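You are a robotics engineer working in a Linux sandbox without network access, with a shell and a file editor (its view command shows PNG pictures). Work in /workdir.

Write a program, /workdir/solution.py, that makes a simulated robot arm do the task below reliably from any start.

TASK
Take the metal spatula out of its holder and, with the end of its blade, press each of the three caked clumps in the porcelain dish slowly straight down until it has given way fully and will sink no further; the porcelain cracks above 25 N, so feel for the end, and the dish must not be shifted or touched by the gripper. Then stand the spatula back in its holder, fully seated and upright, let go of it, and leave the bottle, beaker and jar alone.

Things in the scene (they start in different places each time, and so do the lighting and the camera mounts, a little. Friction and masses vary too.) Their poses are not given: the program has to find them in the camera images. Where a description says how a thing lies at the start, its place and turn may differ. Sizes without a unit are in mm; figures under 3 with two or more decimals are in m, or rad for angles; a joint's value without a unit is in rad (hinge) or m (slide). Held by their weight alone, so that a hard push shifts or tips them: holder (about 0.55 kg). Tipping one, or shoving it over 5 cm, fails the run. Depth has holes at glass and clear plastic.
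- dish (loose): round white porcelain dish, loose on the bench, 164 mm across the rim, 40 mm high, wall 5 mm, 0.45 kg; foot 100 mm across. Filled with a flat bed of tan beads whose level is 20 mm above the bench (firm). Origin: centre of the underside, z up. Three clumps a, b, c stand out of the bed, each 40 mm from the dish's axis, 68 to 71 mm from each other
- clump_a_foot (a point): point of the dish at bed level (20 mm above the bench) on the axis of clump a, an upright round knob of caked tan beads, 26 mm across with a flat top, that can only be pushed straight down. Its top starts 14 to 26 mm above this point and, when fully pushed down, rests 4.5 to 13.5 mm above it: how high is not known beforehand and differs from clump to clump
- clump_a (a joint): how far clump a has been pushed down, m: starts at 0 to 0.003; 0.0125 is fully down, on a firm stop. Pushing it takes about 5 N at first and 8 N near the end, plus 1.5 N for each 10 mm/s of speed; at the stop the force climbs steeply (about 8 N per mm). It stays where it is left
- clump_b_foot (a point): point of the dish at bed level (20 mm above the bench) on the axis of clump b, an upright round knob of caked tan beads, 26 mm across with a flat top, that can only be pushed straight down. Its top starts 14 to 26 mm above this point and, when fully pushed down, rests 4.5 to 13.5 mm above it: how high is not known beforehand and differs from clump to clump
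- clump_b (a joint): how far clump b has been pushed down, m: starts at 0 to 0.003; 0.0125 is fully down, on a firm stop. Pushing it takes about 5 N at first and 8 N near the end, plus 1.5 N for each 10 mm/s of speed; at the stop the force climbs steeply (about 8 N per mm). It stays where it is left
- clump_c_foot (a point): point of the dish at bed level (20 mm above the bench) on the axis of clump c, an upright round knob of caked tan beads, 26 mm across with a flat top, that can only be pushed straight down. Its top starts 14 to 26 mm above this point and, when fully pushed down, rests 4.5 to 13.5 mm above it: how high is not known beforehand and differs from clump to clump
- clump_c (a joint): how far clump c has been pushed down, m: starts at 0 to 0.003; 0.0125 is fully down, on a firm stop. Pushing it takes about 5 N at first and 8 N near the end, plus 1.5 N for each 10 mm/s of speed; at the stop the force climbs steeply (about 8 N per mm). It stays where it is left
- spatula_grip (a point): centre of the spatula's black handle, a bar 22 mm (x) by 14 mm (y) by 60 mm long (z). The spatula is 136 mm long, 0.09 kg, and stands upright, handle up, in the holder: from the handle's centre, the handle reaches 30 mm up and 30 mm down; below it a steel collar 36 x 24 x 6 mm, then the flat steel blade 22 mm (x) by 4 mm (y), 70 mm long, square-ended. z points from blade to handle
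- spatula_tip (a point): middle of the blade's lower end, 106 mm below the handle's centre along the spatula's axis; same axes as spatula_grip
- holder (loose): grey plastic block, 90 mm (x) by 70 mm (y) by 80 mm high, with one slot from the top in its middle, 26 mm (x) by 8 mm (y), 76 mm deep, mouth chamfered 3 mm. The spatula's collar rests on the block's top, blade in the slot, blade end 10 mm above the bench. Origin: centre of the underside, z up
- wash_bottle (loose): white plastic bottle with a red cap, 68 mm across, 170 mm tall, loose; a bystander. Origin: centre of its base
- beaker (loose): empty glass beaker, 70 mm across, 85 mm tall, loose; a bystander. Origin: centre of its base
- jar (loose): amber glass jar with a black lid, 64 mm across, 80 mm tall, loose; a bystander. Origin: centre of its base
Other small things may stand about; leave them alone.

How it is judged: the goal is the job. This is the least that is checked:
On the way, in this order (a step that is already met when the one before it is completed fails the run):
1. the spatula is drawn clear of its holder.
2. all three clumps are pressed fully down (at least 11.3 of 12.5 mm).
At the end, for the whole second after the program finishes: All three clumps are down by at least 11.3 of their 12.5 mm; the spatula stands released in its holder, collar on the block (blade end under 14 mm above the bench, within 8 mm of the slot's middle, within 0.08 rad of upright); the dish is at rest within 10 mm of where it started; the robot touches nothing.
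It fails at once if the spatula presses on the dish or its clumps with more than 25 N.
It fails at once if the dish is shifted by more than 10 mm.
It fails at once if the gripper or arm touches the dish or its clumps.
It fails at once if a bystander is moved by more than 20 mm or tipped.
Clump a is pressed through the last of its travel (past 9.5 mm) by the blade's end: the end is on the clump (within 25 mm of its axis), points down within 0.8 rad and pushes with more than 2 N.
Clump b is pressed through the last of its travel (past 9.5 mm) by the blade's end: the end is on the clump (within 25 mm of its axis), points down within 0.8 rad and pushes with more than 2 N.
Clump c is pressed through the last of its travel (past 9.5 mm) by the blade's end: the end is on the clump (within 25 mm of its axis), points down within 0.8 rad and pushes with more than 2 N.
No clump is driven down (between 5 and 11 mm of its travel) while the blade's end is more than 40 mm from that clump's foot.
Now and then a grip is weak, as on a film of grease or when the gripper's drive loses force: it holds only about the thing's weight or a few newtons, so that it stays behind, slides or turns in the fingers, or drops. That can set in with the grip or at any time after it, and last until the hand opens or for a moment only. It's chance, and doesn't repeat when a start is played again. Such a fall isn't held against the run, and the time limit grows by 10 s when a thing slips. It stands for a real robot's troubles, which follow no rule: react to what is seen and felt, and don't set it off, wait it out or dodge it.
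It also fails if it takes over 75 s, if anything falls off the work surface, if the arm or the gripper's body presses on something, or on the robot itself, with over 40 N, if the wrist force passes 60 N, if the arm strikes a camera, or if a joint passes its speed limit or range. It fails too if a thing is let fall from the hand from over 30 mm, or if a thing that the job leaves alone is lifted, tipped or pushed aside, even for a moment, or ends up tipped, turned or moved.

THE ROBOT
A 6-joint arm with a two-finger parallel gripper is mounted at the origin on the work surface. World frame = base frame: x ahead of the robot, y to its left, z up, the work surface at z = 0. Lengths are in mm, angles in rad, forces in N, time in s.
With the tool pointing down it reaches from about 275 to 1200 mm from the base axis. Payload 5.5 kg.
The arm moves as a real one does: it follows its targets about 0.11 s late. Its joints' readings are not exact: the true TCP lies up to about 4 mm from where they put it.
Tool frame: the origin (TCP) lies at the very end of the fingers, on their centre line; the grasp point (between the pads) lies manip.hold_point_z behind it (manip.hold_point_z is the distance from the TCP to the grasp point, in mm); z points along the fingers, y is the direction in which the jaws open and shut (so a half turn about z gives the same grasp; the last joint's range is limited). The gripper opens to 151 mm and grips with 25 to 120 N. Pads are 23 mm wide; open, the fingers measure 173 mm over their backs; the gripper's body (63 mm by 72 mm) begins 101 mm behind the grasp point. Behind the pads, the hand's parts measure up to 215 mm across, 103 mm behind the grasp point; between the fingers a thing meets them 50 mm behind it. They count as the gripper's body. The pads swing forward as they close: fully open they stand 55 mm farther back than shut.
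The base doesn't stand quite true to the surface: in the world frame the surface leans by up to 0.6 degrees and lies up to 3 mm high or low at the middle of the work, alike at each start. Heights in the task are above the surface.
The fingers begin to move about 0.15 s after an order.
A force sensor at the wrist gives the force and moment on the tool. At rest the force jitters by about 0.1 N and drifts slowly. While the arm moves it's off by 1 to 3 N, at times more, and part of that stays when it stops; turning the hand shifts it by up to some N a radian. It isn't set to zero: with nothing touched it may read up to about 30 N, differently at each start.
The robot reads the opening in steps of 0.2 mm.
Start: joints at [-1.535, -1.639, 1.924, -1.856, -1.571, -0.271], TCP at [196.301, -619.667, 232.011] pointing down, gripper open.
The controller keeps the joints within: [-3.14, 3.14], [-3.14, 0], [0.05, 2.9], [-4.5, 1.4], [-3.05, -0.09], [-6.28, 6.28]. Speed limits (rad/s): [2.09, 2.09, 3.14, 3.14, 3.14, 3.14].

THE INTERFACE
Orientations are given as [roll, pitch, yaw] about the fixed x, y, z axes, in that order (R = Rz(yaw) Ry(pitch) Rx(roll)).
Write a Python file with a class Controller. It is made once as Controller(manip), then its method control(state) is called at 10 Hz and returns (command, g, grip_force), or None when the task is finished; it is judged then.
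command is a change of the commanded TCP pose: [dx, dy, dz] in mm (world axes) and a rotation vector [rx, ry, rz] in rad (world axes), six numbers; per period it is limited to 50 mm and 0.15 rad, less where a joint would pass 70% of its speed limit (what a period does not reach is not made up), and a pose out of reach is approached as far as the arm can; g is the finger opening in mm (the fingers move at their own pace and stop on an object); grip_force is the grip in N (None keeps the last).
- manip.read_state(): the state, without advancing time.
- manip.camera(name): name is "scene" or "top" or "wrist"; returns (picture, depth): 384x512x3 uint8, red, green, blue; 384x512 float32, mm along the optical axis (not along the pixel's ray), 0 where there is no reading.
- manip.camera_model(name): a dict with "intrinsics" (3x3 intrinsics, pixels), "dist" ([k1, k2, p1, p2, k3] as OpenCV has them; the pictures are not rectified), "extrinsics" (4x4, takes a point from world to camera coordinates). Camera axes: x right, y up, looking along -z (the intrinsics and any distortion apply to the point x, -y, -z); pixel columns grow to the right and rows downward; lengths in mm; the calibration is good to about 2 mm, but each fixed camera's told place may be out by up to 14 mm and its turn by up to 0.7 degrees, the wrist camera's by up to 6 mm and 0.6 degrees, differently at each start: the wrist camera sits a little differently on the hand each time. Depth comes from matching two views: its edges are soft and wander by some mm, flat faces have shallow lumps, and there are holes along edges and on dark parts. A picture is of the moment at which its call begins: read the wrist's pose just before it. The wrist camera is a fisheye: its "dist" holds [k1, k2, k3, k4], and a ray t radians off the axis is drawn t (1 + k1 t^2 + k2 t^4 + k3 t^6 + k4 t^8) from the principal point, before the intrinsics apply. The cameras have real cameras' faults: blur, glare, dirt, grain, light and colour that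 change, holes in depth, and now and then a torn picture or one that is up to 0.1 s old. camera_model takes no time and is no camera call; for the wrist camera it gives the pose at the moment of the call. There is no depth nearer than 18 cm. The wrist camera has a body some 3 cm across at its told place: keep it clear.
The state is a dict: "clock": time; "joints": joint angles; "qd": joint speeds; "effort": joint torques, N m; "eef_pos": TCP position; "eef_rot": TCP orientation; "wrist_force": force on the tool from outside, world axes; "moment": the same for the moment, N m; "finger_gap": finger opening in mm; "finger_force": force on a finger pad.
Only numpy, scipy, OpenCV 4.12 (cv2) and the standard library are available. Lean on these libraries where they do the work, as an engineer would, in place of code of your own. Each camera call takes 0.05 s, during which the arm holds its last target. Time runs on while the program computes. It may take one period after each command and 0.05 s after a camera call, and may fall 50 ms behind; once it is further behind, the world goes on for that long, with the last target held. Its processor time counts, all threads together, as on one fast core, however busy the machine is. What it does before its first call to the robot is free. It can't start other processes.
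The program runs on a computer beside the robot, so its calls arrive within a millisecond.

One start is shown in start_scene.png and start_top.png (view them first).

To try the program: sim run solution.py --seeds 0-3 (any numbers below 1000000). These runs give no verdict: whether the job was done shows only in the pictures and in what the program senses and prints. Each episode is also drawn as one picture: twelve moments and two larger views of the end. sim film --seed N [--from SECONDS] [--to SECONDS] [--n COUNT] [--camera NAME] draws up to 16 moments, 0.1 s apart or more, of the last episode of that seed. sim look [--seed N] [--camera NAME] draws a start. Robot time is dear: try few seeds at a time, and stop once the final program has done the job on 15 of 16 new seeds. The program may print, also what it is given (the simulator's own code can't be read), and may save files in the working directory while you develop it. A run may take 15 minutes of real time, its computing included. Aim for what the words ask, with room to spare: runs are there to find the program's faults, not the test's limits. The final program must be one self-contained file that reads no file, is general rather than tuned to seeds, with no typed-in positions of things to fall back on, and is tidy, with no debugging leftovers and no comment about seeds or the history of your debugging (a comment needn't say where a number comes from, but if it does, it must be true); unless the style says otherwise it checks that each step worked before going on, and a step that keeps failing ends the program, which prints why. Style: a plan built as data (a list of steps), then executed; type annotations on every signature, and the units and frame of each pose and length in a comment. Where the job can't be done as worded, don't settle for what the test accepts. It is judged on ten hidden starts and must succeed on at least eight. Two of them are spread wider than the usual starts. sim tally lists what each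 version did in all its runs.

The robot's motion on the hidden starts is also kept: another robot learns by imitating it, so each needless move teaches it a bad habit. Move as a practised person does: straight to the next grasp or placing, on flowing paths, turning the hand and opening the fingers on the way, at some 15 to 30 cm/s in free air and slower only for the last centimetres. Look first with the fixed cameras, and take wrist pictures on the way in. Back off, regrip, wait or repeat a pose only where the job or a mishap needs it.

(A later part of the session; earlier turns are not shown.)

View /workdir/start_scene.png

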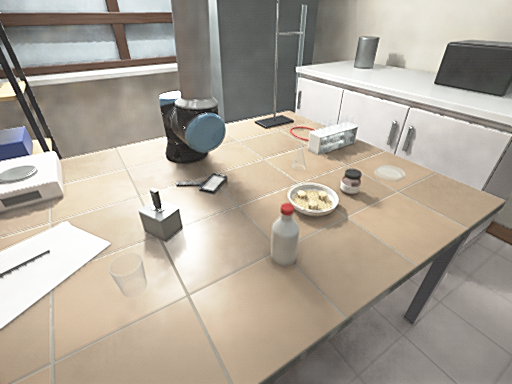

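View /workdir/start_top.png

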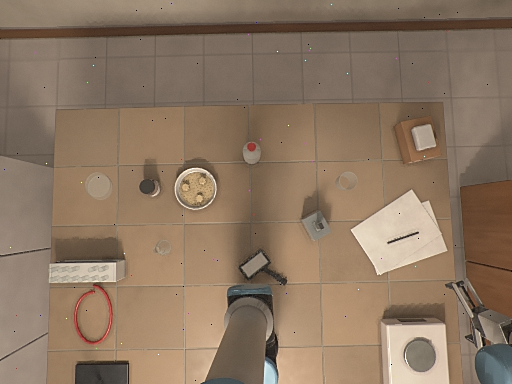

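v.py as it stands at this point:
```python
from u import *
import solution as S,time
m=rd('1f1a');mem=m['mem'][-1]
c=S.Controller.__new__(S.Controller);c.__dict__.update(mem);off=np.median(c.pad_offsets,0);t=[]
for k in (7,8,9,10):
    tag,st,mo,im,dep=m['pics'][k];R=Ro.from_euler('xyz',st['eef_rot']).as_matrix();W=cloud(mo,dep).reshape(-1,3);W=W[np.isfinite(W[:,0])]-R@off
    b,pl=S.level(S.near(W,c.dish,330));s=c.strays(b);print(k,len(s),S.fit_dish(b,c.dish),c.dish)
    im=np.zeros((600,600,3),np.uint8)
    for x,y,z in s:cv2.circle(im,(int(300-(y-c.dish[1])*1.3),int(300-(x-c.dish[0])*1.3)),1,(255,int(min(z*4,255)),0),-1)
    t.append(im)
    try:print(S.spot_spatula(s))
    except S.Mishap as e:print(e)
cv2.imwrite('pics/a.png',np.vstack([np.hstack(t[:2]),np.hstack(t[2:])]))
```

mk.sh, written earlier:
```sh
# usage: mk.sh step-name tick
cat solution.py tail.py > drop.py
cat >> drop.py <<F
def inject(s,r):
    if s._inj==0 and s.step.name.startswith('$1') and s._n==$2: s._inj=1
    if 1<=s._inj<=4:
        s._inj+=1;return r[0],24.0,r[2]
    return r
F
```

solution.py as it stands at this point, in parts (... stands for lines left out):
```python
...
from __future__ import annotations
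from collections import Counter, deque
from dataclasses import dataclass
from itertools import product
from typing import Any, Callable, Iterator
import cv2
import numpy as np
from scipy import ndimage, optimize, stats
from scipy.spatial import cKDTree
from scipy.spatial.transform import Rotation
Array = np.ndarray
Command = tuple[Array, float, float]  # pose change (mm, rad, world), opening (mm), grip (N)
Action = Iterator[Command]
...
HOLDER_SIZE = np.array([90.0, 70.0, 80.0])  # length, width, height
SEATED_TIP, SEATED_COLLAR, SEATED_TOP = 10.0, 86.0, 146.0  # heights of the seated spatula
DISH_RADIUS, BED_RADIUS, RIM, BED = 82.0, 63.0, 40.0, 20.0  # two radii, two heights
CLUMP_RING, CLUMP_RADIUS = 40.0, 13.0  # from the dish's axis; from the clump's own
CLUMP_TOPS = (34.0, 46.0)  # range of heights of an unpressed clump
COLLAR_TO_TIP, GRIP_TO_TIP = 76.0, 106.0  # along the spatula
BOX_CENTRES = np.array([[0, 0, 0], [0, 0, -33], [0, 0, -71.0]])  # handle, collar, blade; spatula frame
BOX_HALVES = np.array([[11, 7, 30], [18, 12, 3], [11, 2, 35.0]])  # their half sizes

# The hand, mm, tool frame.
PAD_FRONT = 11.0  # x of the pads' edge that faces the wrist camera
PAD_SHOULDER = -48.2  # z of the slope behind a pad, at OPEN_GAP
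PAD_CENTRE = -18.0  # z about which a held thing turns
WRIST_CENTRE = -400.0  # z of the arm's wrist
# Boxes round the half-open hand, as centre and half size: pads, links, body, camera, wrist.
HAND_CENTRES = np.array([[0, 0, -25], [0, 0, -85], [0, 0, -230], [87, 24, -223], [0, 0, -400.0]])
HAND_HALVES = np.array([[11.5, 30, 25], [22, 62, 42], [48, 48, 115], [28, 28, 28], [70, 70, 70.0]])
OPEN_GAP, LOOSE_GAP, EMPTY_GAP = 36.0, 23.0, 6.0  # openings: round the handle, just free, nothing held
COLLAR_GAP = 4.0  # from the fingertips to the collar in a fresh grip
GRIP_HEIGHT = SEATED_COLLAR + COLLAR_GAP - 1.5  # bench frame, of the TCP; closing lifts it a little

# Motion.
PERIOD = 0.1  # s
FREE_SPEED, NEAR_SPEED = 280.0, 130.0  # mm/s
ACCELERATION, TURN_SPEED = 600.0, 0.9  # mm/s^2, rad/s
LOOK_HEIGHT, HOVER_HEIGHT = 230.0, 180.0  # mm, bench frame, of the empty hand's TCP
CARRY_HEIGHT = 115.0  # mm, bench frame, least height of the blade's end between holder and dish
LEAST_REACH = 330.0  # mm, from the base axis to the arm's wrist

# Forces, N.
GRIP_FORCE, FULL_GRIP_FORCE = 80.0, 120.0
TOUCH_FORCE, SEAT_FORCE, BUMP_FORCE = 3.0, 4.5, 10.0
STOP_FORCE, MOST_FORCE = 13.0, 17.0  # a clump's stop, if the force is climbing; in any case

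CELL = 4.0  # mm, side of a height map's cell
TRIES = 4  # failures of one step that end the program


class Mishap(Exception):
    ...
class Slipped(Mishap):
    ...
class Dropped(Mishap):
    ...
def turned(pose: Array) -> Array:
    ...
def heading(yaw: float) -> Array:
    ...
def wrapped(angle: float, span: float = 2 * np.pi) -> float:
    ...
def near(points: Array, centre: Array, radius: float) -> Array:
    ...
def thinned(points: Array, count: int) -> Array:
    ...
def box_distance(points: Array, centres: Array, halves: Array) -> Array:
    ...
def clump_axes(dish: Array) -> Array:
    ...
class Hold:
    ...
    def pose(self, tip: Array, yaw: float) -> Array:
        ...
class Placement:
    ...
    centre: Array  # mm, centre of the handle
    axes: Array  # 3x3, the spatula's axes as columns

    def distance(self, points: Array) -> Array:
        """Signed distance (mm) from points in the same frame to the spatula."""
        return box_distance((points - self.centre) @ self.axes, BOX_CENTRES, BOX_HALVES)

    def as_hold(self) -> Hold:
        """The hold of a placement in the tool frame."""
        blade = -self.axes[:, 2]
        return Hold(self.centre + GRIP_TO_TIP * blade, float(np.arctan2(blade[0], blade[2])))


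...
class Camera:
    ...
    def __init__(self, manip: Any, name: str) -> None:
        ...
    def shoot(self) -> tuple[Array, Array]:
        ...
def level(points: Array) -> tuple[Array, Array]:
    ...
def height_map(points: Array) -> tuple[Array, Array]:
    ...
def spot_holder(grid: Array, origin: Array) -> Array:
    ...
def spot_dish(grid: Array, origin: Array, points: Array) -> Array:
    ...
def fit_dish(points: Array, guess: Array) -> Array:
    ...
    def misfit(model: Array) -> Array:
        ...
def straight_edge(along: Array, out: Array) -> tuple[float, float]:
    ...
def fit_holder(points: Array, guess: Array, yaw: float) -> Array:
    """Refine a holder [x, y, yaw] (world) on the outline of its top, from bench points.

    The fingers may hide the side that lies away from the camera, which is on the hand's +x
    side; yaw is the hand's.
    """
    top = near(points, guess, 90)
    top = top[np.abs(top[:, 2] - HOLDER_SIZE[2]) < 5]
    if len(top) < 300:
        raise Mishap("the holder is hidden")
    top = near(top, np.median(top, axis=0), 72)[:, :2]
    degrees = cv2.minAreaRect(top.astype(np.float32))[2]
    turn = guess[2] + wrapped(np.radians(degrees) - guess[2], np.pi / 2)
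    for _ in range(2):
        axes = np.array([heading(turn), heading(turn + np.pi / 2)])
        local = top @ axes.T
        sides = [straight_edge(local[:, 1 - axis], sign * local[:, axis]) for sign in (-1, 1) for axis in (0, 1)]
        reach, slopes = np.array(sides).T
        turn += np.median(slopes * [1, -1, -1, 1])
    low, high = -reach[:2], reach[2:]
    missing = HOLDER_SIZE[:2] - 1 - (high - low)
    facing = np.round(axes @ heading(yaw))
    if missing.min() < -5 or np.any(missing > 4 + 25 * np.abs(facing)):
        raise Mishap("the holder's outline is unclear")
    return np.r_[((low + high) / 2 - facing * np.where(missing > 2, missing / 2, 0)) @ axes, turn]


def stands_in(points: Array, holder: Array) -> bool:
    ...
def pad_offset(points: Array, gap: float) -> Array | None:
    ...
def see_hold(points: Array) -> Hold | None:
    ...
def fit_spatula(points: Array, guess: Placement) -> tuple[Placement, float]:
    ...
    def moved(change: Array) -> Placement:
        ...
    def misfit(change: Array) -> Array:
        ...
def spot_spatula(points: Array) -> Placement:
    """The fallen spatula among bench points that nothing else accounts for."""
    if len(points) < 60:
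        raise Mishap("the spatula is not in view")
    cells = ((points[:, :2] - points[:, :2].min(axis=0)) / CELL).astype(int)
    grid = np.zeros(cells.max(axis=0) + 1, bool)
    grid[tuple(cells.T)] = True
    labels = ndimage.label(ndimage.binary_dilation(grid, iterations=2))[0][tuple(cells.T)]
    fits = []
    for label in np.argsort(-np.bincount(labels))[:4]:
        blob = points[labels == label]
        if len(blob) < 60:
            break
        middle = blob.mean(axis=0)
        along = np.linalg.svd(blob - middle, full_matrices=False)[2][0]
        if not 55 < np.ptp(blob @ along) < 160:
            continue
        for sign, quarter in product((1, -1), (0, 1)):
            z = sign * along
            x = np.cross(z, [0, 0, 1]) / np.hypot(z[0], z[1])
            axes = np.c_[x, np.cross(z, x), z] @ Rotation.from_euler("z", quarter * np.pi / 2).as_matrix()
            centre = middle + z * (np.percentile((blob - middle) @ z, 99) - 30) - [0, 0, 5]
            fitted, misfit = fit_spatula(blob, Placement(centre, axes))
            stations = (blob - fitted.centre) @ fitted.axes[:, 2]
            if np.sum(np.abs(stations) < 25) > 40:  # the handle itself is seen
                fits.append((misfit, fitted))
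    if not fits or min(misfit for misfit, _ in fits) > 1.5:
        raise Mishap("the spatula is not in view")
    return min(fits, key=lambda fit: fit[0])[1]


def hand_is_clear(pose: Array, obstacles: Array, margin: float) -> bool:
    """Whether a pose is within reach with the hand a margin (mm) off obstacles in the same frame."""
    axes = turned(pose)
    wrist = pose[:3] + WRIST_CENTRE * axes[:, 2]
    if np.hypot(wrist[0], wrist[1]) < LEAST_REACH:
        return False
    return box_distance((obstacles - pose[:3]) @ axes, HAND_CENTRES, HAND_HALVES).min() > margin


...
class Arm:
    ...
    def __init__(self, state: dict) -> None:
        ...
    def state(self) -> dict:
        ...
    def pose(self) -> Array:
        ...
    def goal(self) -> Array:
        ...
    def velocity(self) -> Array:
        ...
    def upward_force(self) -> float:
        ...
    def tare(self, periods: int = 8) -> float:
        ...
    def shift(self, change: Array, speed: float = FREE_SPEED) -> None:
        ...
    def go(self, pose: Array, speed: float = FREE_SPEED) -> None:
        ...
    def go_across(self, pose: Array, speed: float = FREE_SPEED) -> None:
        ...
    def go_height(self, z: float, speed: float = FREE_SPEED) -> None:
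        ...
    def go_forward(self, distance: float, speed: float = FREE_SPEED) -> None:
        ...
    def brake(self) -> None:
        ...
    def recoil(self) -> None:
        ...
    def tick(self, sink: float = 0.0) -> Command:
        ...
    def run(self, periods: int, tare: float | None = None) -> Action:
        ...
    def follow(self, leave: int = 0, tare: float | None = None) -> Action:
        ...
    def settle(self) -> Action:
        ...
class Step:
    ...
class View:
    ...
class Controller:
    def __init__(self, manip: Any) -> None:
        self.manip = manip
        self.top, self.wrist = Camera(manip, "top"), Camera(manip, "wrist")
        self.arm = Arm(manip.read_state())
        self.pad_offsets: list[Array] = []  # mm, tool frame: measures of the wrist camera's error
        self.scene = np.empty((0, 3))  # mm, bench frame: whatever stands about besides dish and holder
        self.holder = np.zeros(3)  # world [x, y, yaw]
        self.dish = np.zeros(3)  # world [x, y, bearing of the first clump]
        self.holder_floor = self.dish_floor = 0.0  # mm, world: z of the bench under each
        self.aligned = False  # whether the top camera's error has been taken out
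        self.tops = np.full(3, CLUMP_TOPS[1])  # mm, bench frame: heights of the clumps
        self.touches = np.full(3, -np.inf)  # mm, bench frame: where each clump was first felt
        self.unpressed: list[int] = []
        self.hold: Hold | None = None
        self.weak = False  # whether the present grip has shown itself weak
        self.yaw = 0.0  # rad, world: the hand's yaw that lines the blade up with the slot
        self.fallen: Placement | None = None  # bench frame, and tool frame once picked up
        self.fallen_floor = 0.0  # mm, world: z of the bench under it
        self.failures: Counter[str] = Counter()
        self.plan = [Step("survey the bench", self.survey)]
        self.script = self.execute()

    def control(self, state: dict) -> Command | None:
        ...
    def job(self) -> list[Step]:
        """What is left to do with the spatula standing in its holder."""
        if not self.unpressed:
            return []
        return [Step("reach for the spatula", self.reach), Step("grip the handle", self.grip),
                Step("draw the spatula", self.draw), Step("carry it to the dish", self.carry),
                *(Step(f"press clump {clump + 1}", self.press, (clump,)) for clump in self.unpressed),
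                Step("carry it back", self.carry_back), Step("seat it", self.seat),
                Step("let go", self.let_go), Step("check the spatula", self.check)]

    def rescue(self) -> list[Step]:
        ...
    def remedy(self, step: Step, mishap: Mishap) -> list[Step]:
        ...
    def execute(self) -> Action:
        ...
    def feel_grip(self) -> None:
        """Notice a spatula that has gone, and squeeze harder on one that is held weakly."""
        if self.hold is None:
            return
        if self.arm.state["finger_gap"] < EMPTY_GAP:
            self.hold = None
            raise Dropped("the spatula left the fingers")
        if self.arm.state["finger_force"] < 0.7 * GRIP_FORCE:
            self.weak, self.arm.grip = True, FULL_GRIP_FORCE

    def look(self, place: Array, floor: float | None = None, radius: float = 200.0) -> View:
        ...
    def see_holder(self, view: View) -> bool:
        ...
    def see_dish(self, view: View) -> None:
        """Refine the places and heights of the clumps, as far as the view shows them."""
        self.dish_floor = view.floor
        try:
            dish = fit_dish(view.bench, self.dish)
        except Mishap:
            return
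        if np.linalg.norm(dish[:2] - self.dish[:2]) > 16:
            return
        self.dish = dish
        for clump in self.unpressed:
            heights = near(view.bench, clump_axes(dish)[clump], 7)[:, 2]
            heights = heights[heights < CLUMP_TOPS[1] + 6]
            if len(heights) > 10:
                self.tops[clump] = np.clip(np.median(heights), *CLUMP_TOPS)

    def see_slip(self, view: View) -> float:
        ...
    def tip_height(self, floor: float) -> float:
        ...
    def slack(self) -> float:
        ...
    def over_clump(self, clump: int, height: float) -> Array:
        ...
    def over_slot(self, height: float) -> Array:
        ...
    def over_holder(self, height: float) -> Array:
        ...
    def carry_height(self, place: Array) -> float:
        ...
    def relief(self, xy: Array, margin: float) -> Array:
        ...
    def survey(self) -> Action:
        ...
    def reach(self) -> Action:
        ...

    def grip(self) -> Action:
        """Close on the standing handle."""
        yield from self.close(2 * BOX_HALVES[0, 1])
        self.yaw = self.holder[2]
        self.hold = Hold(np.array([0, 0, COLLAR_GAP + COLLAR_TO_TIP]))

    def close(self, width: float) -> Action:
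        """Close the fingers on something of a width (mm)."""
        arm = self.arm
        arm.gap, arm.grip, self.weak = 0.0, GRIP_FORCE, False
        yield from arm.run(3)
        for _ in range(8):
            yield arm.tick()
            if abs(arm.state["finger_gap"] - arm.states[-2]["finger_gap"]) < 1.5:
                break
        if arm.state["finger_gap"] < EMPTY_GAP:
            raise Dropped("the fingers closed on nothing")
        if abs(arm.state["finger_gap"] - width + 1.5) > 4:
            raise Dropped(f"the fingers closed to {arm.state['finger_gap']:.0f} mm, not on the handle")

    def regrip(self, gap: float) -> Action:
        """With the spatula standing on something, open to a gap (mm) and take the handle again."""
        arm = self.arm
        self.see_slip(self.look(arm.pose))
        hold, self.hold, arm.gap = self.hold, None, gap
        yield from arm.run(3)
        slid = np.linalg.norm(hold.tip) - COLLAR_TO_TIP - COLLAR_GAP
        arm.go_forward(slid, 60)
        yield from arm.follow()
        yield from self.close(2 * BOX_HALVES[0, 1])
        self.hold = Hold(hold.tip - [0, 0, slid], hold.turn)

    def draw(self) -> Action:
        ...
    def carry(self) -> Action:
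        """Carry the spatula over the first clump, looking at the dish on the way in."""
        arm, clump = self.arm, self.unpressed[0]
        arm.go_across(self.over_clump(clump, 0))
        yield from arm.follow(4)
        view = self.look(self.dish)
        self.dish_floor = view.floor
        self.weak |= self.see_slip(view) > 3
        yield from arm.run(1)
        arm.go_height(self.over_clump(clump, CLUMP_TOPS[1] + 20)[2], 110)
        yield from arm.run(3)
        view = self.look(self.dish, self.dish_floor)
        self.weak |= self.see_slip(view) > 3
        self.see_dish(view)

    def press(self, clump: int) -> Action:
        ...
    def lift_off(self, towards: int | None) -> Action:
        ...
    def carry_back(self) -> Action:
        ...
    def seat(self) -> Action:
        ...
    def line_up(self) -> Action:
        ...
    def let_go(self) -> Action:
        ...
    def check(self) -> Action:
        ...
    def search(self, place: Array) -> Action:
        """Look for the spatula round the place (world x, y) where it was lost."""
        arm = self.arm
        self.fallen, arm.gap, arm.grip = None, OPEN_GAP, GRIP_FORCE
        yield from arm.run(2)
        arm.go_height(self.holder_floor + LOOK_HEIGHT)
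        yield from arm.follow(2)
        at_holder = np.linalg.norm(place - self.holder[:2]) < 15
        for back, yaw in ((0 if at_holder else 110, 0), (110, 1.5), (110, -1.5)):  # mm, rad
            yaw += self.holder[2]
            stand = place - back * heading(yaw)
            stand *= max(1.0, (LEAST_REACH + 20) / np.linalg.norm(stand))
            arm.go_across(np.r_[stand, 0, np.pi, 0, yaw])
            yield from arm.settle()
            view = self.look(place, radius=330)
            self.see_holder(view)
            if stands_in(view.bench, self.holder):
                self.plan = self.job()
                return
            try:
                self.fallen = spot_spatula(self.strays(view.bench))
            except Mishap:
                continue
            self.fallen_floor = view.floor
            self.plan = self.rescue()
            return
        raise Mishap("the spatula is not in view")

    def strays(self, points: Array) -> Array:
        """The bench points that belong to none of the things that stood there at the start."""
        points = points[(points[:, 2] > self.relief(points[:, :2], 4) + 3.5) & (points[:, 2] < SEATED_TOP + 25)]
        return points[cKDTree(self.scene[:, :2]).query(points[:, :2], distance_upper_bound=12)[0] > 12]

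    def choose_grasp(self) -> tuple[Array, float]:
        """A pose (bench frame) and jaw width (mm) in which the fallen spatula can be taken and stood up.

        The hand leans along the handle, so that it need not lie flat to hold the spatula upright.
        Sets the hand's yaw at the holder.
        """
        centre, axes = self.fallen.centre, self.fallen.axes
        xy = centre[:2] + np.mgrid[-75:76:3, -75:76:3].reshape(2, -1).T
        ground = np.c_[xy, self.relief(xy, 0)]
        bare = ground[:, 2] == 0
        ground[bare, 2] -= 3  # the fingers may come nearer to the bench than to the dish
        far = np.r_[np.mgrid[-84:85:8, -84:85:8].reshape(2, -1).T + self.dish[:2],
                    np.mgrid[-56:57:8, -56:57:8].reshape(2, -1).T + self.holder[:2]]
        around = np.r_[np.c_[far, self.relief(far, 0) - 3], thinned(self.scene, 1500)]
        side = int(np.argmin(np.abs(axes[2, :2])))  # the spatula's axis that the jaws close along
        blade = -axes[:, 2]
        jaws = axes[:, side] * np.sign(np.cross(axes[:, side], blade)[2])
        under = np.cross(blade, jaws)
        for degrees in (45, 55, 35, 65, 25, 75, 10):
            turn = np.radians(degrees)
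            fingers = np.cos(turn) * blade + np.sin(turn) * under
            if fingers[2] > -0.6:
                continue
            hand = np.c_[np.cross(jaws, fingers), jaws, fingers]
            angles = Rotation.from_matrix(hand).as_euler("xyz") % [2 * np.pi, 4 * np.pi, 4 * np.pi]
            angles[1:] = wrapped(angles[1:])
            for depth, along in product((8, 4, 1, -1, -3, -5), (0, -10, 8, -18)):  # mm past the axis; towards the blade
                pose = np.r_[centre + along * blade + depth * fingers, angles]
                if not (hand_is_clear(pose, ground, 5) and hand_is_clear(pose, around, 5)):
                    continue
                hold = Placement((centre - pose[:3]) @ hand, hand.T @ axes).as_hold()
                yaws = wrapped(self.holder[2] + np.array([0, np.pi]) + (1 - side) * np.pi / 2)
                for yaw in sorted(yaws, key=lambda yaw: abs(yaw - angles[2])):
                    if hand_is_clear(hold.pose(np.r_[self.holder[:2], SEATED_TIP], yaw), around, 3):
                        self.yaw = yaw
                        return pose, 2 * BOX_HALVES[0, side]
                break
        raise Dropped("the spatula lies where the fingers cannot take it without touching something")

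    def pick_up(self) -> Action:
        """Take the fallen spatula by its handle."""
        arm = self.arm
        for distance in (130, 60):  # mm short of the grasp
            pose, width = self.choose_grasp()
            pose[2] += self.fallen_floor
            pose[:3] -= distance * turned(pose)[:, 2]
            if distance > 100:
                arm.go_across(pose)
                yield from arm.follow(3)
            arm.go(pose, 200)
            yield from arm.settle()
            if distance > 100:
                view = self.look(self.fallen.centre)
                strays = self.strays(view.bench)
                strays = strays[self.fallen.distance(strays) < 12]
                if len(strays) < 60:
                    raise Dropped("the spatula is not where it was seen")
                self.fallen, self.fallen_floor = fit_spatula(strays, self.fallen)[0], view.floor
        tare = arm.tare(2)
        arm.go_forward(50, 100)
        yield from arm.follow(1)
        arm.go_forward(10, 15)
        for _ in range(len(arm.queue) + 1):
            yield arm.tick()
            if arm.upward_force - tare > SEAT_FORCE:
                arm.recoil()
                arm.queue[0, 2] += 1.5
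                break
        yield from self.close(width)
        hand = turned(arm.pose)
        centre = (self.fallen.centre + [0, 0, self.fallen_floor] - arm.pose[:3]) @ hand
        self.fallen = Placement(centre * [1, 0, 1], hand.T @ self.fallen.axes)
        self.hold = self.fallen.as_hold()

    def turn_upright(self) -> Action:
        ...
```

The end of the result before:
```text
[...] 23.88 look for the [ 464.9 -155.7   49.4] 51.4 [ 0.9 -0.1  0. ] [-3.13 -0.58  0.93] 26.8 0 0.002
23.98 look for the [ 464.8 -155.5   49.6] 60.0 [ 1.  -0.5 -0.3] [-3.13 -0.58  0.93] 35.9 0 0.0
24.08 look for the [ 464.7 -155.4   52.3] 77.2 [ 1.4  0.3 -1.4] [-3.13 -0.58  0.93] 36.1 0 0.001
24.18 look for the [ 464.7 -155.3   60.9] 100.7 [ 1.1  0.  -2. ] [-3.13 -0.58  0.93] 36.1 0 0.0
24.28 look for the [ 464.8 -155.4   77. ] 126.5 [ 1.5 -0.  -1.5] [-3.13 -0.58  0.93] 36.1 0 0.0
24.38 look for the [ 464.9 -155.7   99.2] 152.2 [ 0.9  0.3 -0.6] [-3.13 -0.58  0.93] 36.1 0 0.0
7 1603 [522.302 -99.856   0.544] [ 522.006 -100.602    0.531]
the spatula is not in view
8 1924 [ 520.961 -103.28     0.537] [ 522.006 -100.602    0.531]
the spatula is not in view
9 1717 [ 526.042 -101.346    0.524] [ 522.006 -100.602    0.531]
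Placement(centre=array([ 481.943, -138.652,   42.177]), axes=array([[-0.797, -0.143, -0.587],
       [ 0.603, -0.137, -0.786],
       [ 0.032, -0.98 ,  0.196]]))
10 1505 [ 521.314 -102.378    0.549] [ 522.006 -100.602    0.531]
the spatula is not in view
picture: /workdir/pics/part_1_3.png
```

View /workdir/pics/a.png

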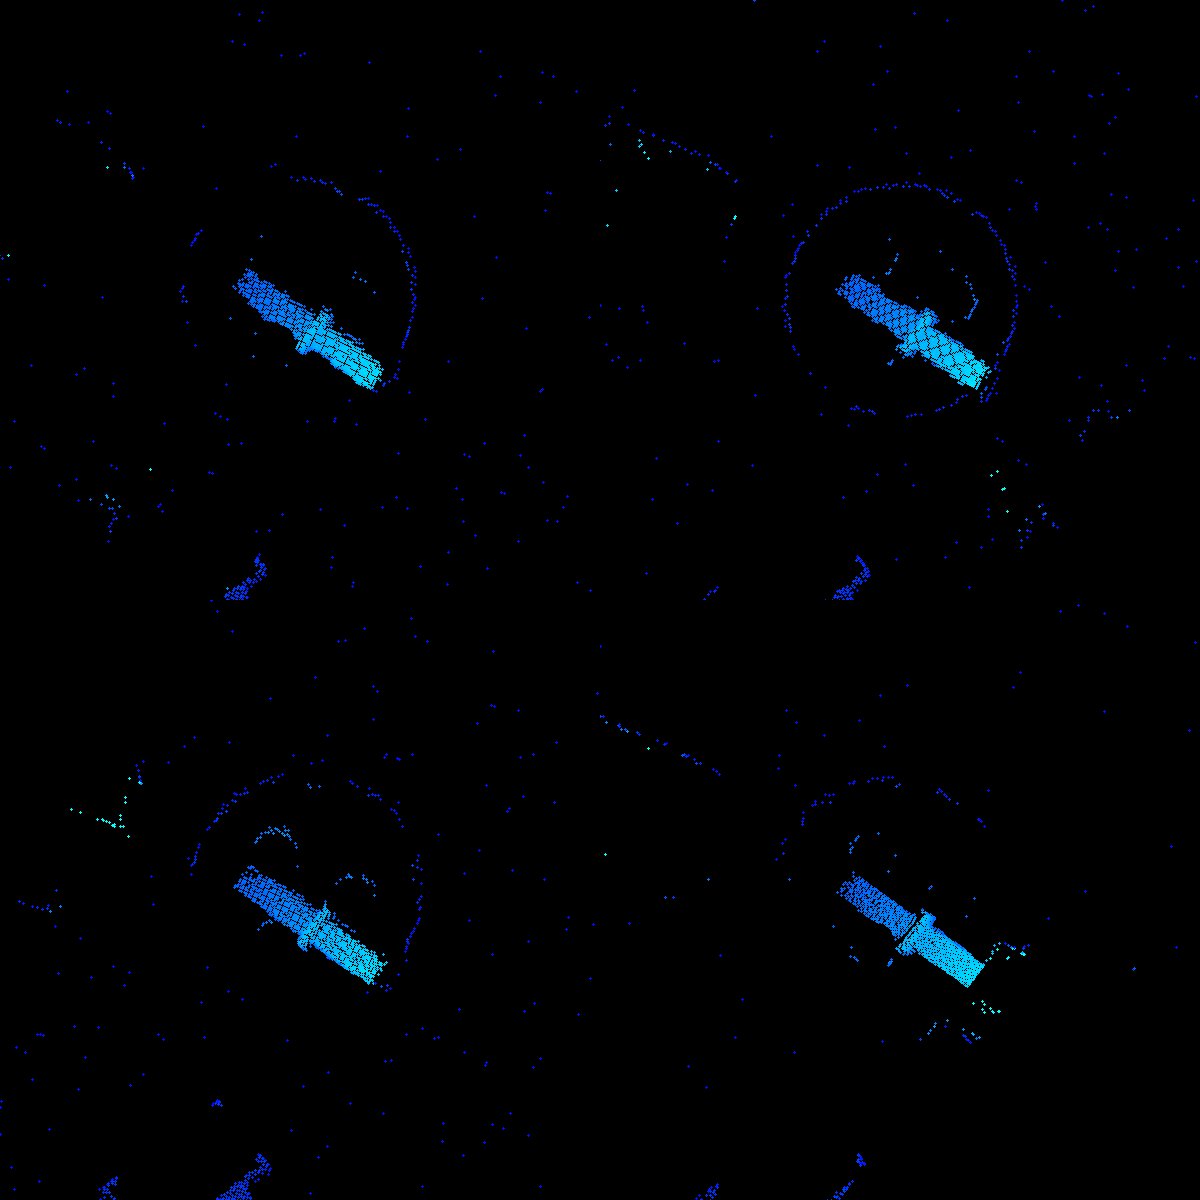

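```bash
cd /workdir; cat > pp.py <<'E'
s=open('solution.py').read()
def rep(a,b,n=1):
    global s
    assert s.count(a)==n,(a,s.count(a));s=s.replace(a,b)
def span(a,b,new):
    global s
    i=s.index(a);j=s.index(b,i);s=s[:i]+new+s[j:]
def save(): open('solution.py','w').write(s)
E
cat > p2.py <<'E'
from pp import *
rep("missing > 4 + 25 * np.abs(facing)","missing > 4 + 45 * np.abs(facing)")
rep("COLLAR_GAP = 4.0","COLLAR_GAP = 5.0")
rep("[[11.5, 30, 25], [22, 62, 42]","[[11.5, 24.5, 25], [22, 60, 42]")
rep("# Boxes round the half-open hand,","# Boxes round the hand at PICK_GAP,")
rep("OPEN_GAP, LOOSE_GAP, EMPTY_GAP = 36.0, 23.0, 6.0  # openings: round the handle, just free, nothing held",
"OPEN_GAP, PICK_GAP = 36.0, 31.0  # openings round the standing handle and round the fallen one\nLOOSE_GAP, EMPTY_GAP = 23.0, 6.0  # openings: the handle just free; nothing held")
rep("GRIP_FORCE, FULL_GRIP_FORCE = 80.0, 120.0","GRIP_FORCE, FULL_GRIP_FORCE = 80.0, 120.0\nPINCH_FORCE = 40.0  # for a grip with the fingertips only, which splay under more")
rep("        self.weak = False  #","        self.firm = GRIP_FORCE  # the force with which the present grip was made\n        self.weak = False  #")
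rep("< 0.7 * GRIP_FORCE:\n            self.weak, self.arm.grip = True, FULL_GRIP_FORCE","< 0.7 * self.firm:\n            self.weak, self.arm.grip = True, FULL_GRIP_FORCE")
rep("self.close(2 * BOX_HALVES[0, 1])","self.close(2 * BOX_HALVES[0, 1], GRIP_FORCE)",2)
rep("self.close(width)","self.close(width, PINCH_FORCE)")
rep('''width: float) -> Action:
        """Close the fingers on something of a width (mm)."""
        arm = self.arm
        arm.gap, arm.grip, self.weak = 0.0, GRIP_FORCE, False''','''width: float, force: float) -> Action:
        """Close the fingers on something of a width (mm); they give, so the opening reads less."""
        arm = self.arm
        arm.gap, arm.grip, self.firm, self.weak = 0.0, force, force, False''')
rep('''abs(arm.state["finger_gap"] - width + 1.5) > 4''','''not width - 10 < arm.state["finger_gap"] < width + 3''')
rep('''        self.fallen, arm.gap, arm.grip = None, OPEN_GAP, GRIP_FORCE
        yield from arm.run(2)
        arm.go_height(self.holder_floor + LOOK_HEIGHT)
        yield from arm.follow(2)
''','''        self.fallen, arm.gap, arm.grip = None, PICK_GAP, GRIP_FORCE
        yield from arm.run(2)
        arm.go_height(self.holder_floor + LOOK_HEIGHT)
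        yield from arm.follow(2)
''')
rep('''            try:
                self.fallen = spot_spatula''','''            if np.linalg.norm(place - self.dish[:2]) < 200:
                self.see_dish(view)
            try:
                self.fallen = spot_spatula''')
rep('''        return points[cKDTree(self.scene[:, :2]).query(points[:, :2], distance_upper_bound=12)[0] > 12]''',
'''        points = points[cKDTree(self.scene[:, :2]).query(points[:, :2], distance_upper_bound=12)[0] > 12]
        return points[cKDTree(points).query_ball_point(points, 7, return_length=True) > 12]''')
rep("ndimage.binary_dilation(grid, iterations=2)","ndimage.binary_dilation(grid)")
span("        side = int(np.argmin(np.abs(axes[2, :2])))","        raise Dropped(\"the spatula lies",'''        for pose, side in grasps(self.fallen):
            if not (hand_is_clear(pose, ground, 4) and hand_is_clear(pose, around, 4)):
                continue
            hold = self.fallen.seen_from(pose).as_hold()
            yaws = wrapped(self.holder[2] + np.array([0, np.pi]) + (1 - side) * np.pi / 2)
            for yaw in sorted(yaws, key=lambda yaw: abs(yaw - pose[5])):
                if hand_is_clear(hold.pose(np.r_[self.holder[:2], SEATED_TIP], yaw), around, 4):
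                    self.yaw = yaw
                    return pose, 2 * BOX_HALVES[0, side]
''')
rep('''        centre, axes = self.fallen.centre, self.fallen.axes
        xy = centre[:2] +''','''        xy = self.fallen.centre[:2] +''')
rep("ground[bare, 2] -= 3","ground[bare, 2] -= 2.5")
rep('''
        The hand leans along the handle, so that it need not lie flat to hold the spatula upright.
        Sets the hand's yaw at the holder.''','''
        Also sets the hand's yaw at the holder.''')
rep('''    def as_hold(self)''','''    def seen_from(self, pose: Array) -> Placement:
        """The placement in the tool frame of a pose that is given in its own frame."""
        hand = turned(pose)
        return Placement((self.centre - pose[:3]) @ hand * [1, 0, 1], hand.T @ self.axes)

    def as_hold(self)''')
rep('''        hand = turned(arm.pose)
        centre = (self.fallen.centre + [0, 0, self.fallen_floor] - arm.pose[:3]) @ hand
        self.fallen = Placement(centre * [1, 0, 1], hand.T @ self.fallen.axes)
''','''        self.fallen = self.fallen.seen_from(arm.pose - np.r_[0, 0, self.fallen_floor, 0, 0, 0])
''')
rep('''        """The placement in the tool frame of a pose that is given in its own frame."""''','''        """The placement in the tool frame once the jaws, at a pose in its own frame, have centred it."""''')
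rep('''def hand_is_clear(''','''def grasps(fallen: Placement) -> list[tuple[Array, int]]:
    """Poses (bench frame) on a fallen spatula's handle, best first, each with the spatula axis gripped along.

    The hand leans along the handle, so that it need not lie flat to hold the spatula upright.
    """
    side = int(np.argmin(np.abs(fallen.axes[2, :2])))
    blade = -fallen.axes[:, 2]
    jaws = fallen.axes[:, side] * np.sign(np.cross(fallen.axes[:, side], blade)[2])
    under = np.cross(blade, jaws)
    half = BOX_HALVES[0, 1 - side]
    face = np.mgrid[-29.5:30, 0.5 - half:half].reshape(2, -1).T @ np.array([blade, under])  # a point to each mm^2
    ranked = []
    for degrees in range(15, 76, 10):  # between fingers and blade
        fingers = np.cos(np.radians(degrees)) * blade + np.sin(np.radians(degrees)) * under
        if fingers[2] > -0.6:
            continue
        hand = np.c_[np.cross(jaws, fingers), jaws, fingers]
        roll, pitch, yaw = Rotation.from_matrix(hand).as_euler("xyz")
        for depth, along in product(range(-6, 13, 2), range(-18, 13, 6)):  # mm past the axis; mm towards the blade
            tcp = along * blade + depth * fingers
            x, _, z = ((face - tcp) @ hand).T
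            covered = np.sum((np.abs(x) < PAD_FRONT) & (z < -2))
            if covered > 45 and along + (depth * fingers + PAD_FRONT * hand[:, 0]) @ blade < 26:  # short of the collar
                merit = min(covered, 220) - 1.5 * abs(degrees - 45) - 0.5 * abs(along) - 0.1 * depth
                ranked.append((merit, np.r_[fallen.centre + tcp, roll % (2 * np.pi), pitch, yaw]))
    return [(pose, side) for _, pose in sorted(ranked, key=lambda grasp: -grasp[0])]


def hand_is_clear(''')
rep('''                view = self.look(self.fallen.centre)
''','''                view = self.look(self.fallen.centre)
                if np.linalg.norm(self.fallen.centre[:2] - self.dish[:2]) < 130:
                    self.see_dish(view)
''')
rep("        self.dish_floor = view.floor\n        try:","        try:")
rep("        self.weak |= self.see_slip(view) > 3\n        self.see_dish(view)","        self.weak |= self.see_slip(view) > 3\n        self.dish_floor = view.floor\n        self.see_dish(view)")
save()
E
python3 p2.py; python3 v.py | grep -v '^  '; cat solution.py tail.py > dev.py; sh mk.sh "carry it to" 6; sim run drop.py --seeds 3 ; sh mk.sh "carry it to" 7; sim run drop.py --seeds 8-9
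```

```text
7 1045 [522.302 -99.856   0.544] [ 522.006 -100.602    0.531]
Placement(centre=array([ 478.717, -136.293,   42.372]), axes=array([[-0.819, -0.127, -0.56 ],
8 1126 [ 520.961 -103.28     0.537] [ 522.006 -100.602    0.531]
Placement(centre=array([ 477.365, -140.428,   43.013]), axes=array([[-0.816, -0.143, -0.56 ],
9 1048 [ 526.042 -101.346    0.524] [ 522.006 -100.602    0.531]
Placement(centre=array([ 482.22 , -139.067,   42.579]), axes=array([[-0.81 , -0.17 , -0.561],
10 1017 [ 521.314 -102.378    0.549] [ 522.006 -100.602    0.531]
Placement(centre=array([ 476.518, -139.088,   42.484]), axes=array([[-0.804, -0.119, -0.583],
seed 3: ran (49.72 s, 0.42 s of it while the program computed)
  peaks (forces smoothed over 0.04 s; joint_speed as a share of its limit): {'wrist_N': 26.46, 'joint_speed': 0.52}
  printed:
    /workdir/data/r0ce2.pkl
      holder True [581.27  70.99  -0.42] -1.2 [583.92  62.   217.87] [array([ 2.64, -0.43, -2.49])]
      holder True [582.45  72.24  -0.41] -1.2 [582.85  69.38 192.23] [array([ 2.93, -0.98, -2.7 ])]
      WEAK 6.8 carry it to the dish 0
      slip carry it to the dish 0.0 Hold(tip=array([ 0.  ,  0.  , 81.35]), turn=0.0)
      dish [ 524.62 -103.44    0.54] [521.59 -99.94   0.53] [40.57 46.   40.65] -0.8
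    7.4 s, press clump 2: the spatula left the fingers
      holder True [579.06  72.36  -0.43] -1.1 [388.21 -39.7  228.77] [array([ 2.93, -0.98, -2.7 ])]
      dish [521.59 -99.94   0.53] [521.78 -99.49   0.53] [40.53 39.01 40.23] -1.1
      fallen [ 472.31 -144.32   44.11] [-0.65 -0.73  0.22] [ 0.   -0.98  0.22]
      grasp (array([ 461.67, -156.32,   44.32,    3.14,   -0.39,    0.84]), np.float64(22.0)) 1.1429737422944255
      dish [521.78 -99.49   0.53] [ 520.8  -100.74    0.54] [40.08 39.7  41.4 ] -1.3
      fallen [ 470.55 -146.62   44.61] [-0.64 -0.73  0.22] [ 0.03 -0.97  0.22]
      grasp (array([ 460.35, -158.18,   45.2 ,    3.17,   -0.56,    0.83]), np.float64(22.0)) 1.1429737422944255
      pre Hold(tip=array([87.55, -0.01, 83.77]), turn=0.785173031616604)
      holder True [582.77  70.91  -0.41] 0.3 [577.89  69.9  244.98] [array([ 2.93, -0.98, -2.7 ])]
      post Hold(tip=array([89.8 , -2.56, 84.74]), turn=0.8054218610304562)
    19.9 s, seat it: the blade stopped 68 mm short
      pre Hold(tip=array([89.8 , -2.56, 84.74]), turn=0.8054218610304562)
      holder True [583.11  70.58  -0.42] 0.3 [584.61  68.92 248.69] [array([ 2.93, -0.98, -2.7 ])]
      post Hold(tip=array([90.08,  1.12, 84.44]), turn=0.8062475126259219)
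    22.1 s, seat it: the blade stopped 68 mm short
      pre Hold(tip=array([90.08,  1.12, 84.44]), turn=0.8062475126259219)
      holder True [582.68  70.62  -0.42] 0.2 [581.45  69.79 248.69] [array([ 2.93, -0.98, -2.7 ])]
      post Hold(tip=array([89.32, -1.91, 84.85]), turn=0.8017644449975548)
      holder True [583.76  71.    -0.41] 0.5 [610.27 127.7  191.83] [array([ 2.77, -0.9 ,  0.78])]
      holder True [582.44  71.81  -0.4 ] -1.5 [583.73  70.99 191.9 ] [array([ 2.78, -0.81, -2.34])]
      dish [ 520.8  -100.74    0.54] [ 522.54 -100.3     0.51] [40.04 39.61 40.54] -0.8
      holder True [582.47  72.22  -0.41] -1.4 [582.56  71.81 173.72] [array([ 2.71, -0.75, -1.91])]
    Done: the three clumps are down and the spatula stands in its holder.
    maxcpu 0.502 touch [39.35 38.71 39.78] end [26.9 25.6 28.9]
seed 3 drawn, picture: /workdir/pics/film_31_3.png
1 run
seed 8: ran (50.48 s, 0.13 s of it while the program computed)
  peaks (forces smoothed over 0.04 s; joint_speed as a share of its limit): {'wrist_N': 16.28, 'joint_speed': 0.53}
  printed:
    /workdir/data/r597b.pkl
      holder True [ 561.5  -131.53   -0.17] -0.2 [ 564.15 -139.86  218.1 ] [array([ 0.84, -2.4 ,  1.32])]
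      holder True [ 561.84 -131.66   -0.16] 0.5 [ 563.22 -132.99  192.93] [array([ 0.93, -2.57,  0.89])]
      WEAK 6.2 carry it to the dish 0
    6.7 s, carry it to the dish: the spatula left the fingers
      holder False [ 561.84 -131.66   -0.16] -1.6 [329.13 165.29 230.47] [array([ 0.93, -2.57,  0.89])]
      dish [400.24 326.77  -0.41] [400.75 324.5   -0.43] [38.85 39.1  36.75] -1.6
      fallen [421.3  186.54  16.1 ] [-0.16  0.98  0.13] [ 0.04 -0.99  0.13]
      grasp (array([421.82, 184.16,  12.92,   3.19,  -0.65,  -1.44]), np.float64(22.0)) -1.7302012723313158
      fallen [423.51 191.67  16.34] [-0.14  0.98  0.14] [ 0.   -0.99  0.14]
      grasp (array([423.85, 189.3 ,  13.14,   3.14,  -0.64,  -1.43]), np.float64(22.0)) -1.7302012723313158
      pre Hold(tip=array([74.88,  0.01, 71.01]), turn=0.7852291630738041)
      holder True [ 562.18 -131.19   -0.15] 0.8 [ 562.24 -128.92  228.56] [array([ 0.93, -2.57,  0.89])]
      post Hold(tip=array([76.04, -1.79, 71.14]), turn=0.7929829482167272)
      holder True [ 561.66 -131.65   -0.14] 0.8 [ 551.75 -188.1   173.72] [array([ 0.71, -2.51,  0.8 ])]
      holder True [ 561.5  -131.43   -0.15] 0.3 [ 561.63 -131.63  215.81] [array([ 0.75, -2.78,  0.84])]
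    26.5 s, draw the spatula: the grip is weak
      WEAK 26.5 seat it 17
      slip grip afresh -6.5 Hold(tip=array([ 0.  ,  0.  , 74.53]), turn=0.0)
      dish [400.75 324.5   -0.43] [400.8  324.86  -0.42] [39.26 40.09 36.66] -2.9
      holder True [ 561.62 -131.28   -0.15] 0.3 [ 561.63 -131.53  176.36] [array([ 0.95, -2.78,  0.75])]
    Done: the three clumps are down and the spatula stands in its holder.
    maxcpu 0.324 touch [38.53 39.23 36.75] end [26.08 25.45 24.5 ]
seed 9: ran (44.08 s, 0.12 s of it while the program computed)
  peaks (forces smoothed over 0.04 s; joint_speed as a share of its limit): {'wrist_N': 16.66, 'joint_speed': 0.64}
  printed:
    /workdir/data/rafd8.pkl
      holder True [643.33  71.35   0.49] 0.1 [659.95  79.75 215.8 ] [array([2.95, 2.28, 0.4 ])]
      holder True [643.78  72.46   0.51] 0.1 [649.34  75.25 186.57] [array([3.02, 2.06, 0.52])]
      slip carry it to the dish 1.5 Hold(tip=array([ 0.  ,  0.  , 82.72]), turn=0.0)
      WEAK 7.0 carry it to the dish 0
      slip carry it to the dish 0.0 Hold(tip=array([ 0.  ,  0.  , 82.72]), turn=0.0)
      dish [463.97 -21.22  -0.07] [464.94 -19.34  -0.07] [41.65 39.56 38.74] 0.5
    7.7 s, press clump 3: the spatula left the fingers
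      holder False [643.78  72.46   0.51] 1.3 [ 345.92 -107.99  230.12] [array([3.02, 2.06, 0.52])]
      dish [464.94 -19.34  -0.07] [464.56 -19.2   -0.08] [41.41 39.52 38.44] 1.3
      fallen [400.7  -77.35  52.81] [-0.58 -0.78  0.23] [-0.97 -0.11  0.23]
      grasp (array([400.2 , -78.29,  54.5 ,   3.27,  -0.55,   0.84]), np.float64(14.0)) 0.5091769247749109
      dish [464.56 -19.2   -0.08] [464.04 -19.12  -0.06] [41.2  40.22 39.12] 0.6
      fallen [400.86 -78.01  52.84] [-0.56 -0.8   0.24] [-0.97  0.01  0.24]
      grasp (array([400.26, -78.86,  54.55,   3.13,  -0.55,   0.97]), np.float64(14.0)) 0.5091769247749109
      pre Hold(tip=array([74.86, -0.01, 77.08]), turn=0.7850955995743855)
      holder True [647.65  74.44   0.48] 1.1 [645.11  73.17 232.46] [array([3.02, 2.06, 0.52])]
      post Hold(tip=array([76.3 , -1.16, 76.69]), turn=0.8088231607208871)
      holder True [647.09  74.56   0.51] 1.5 [705.07 103.2  176.76] [array([3.32, 2.1 , 0.56])]
      holder True [642.96  72.68   0.51] 0.1 [647.07  74.49 216.53] [array([3.28, 2.13, 0.56])]
      holder True [643.58  72.31   0.5 ] 0.2 [644.27  73.22 216.46] [array([3.34, 1.97, 0.15])]
      dish [464.04 -19.12  -0.06] [464.01 -20.13  -0.07] [40.75 39.62 38.54] 0.7
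      holder True [643.77  72.84   0.5 ] 0.1 [643.72  72.23 175.56] [array([3.05, 1.98, 1.07])]
    Done: the three clumps are down and the spatula stands in its holder.
    maxcpu 0.307 touch [39.93 38.72 36.93] end [29.61 27.57 26.01]
seed 8 drawn, picture: /workdir/pics/film_33_8.png
seed 9 drawn, picture: /workdir/pics/film_33_9.png
2 run
```

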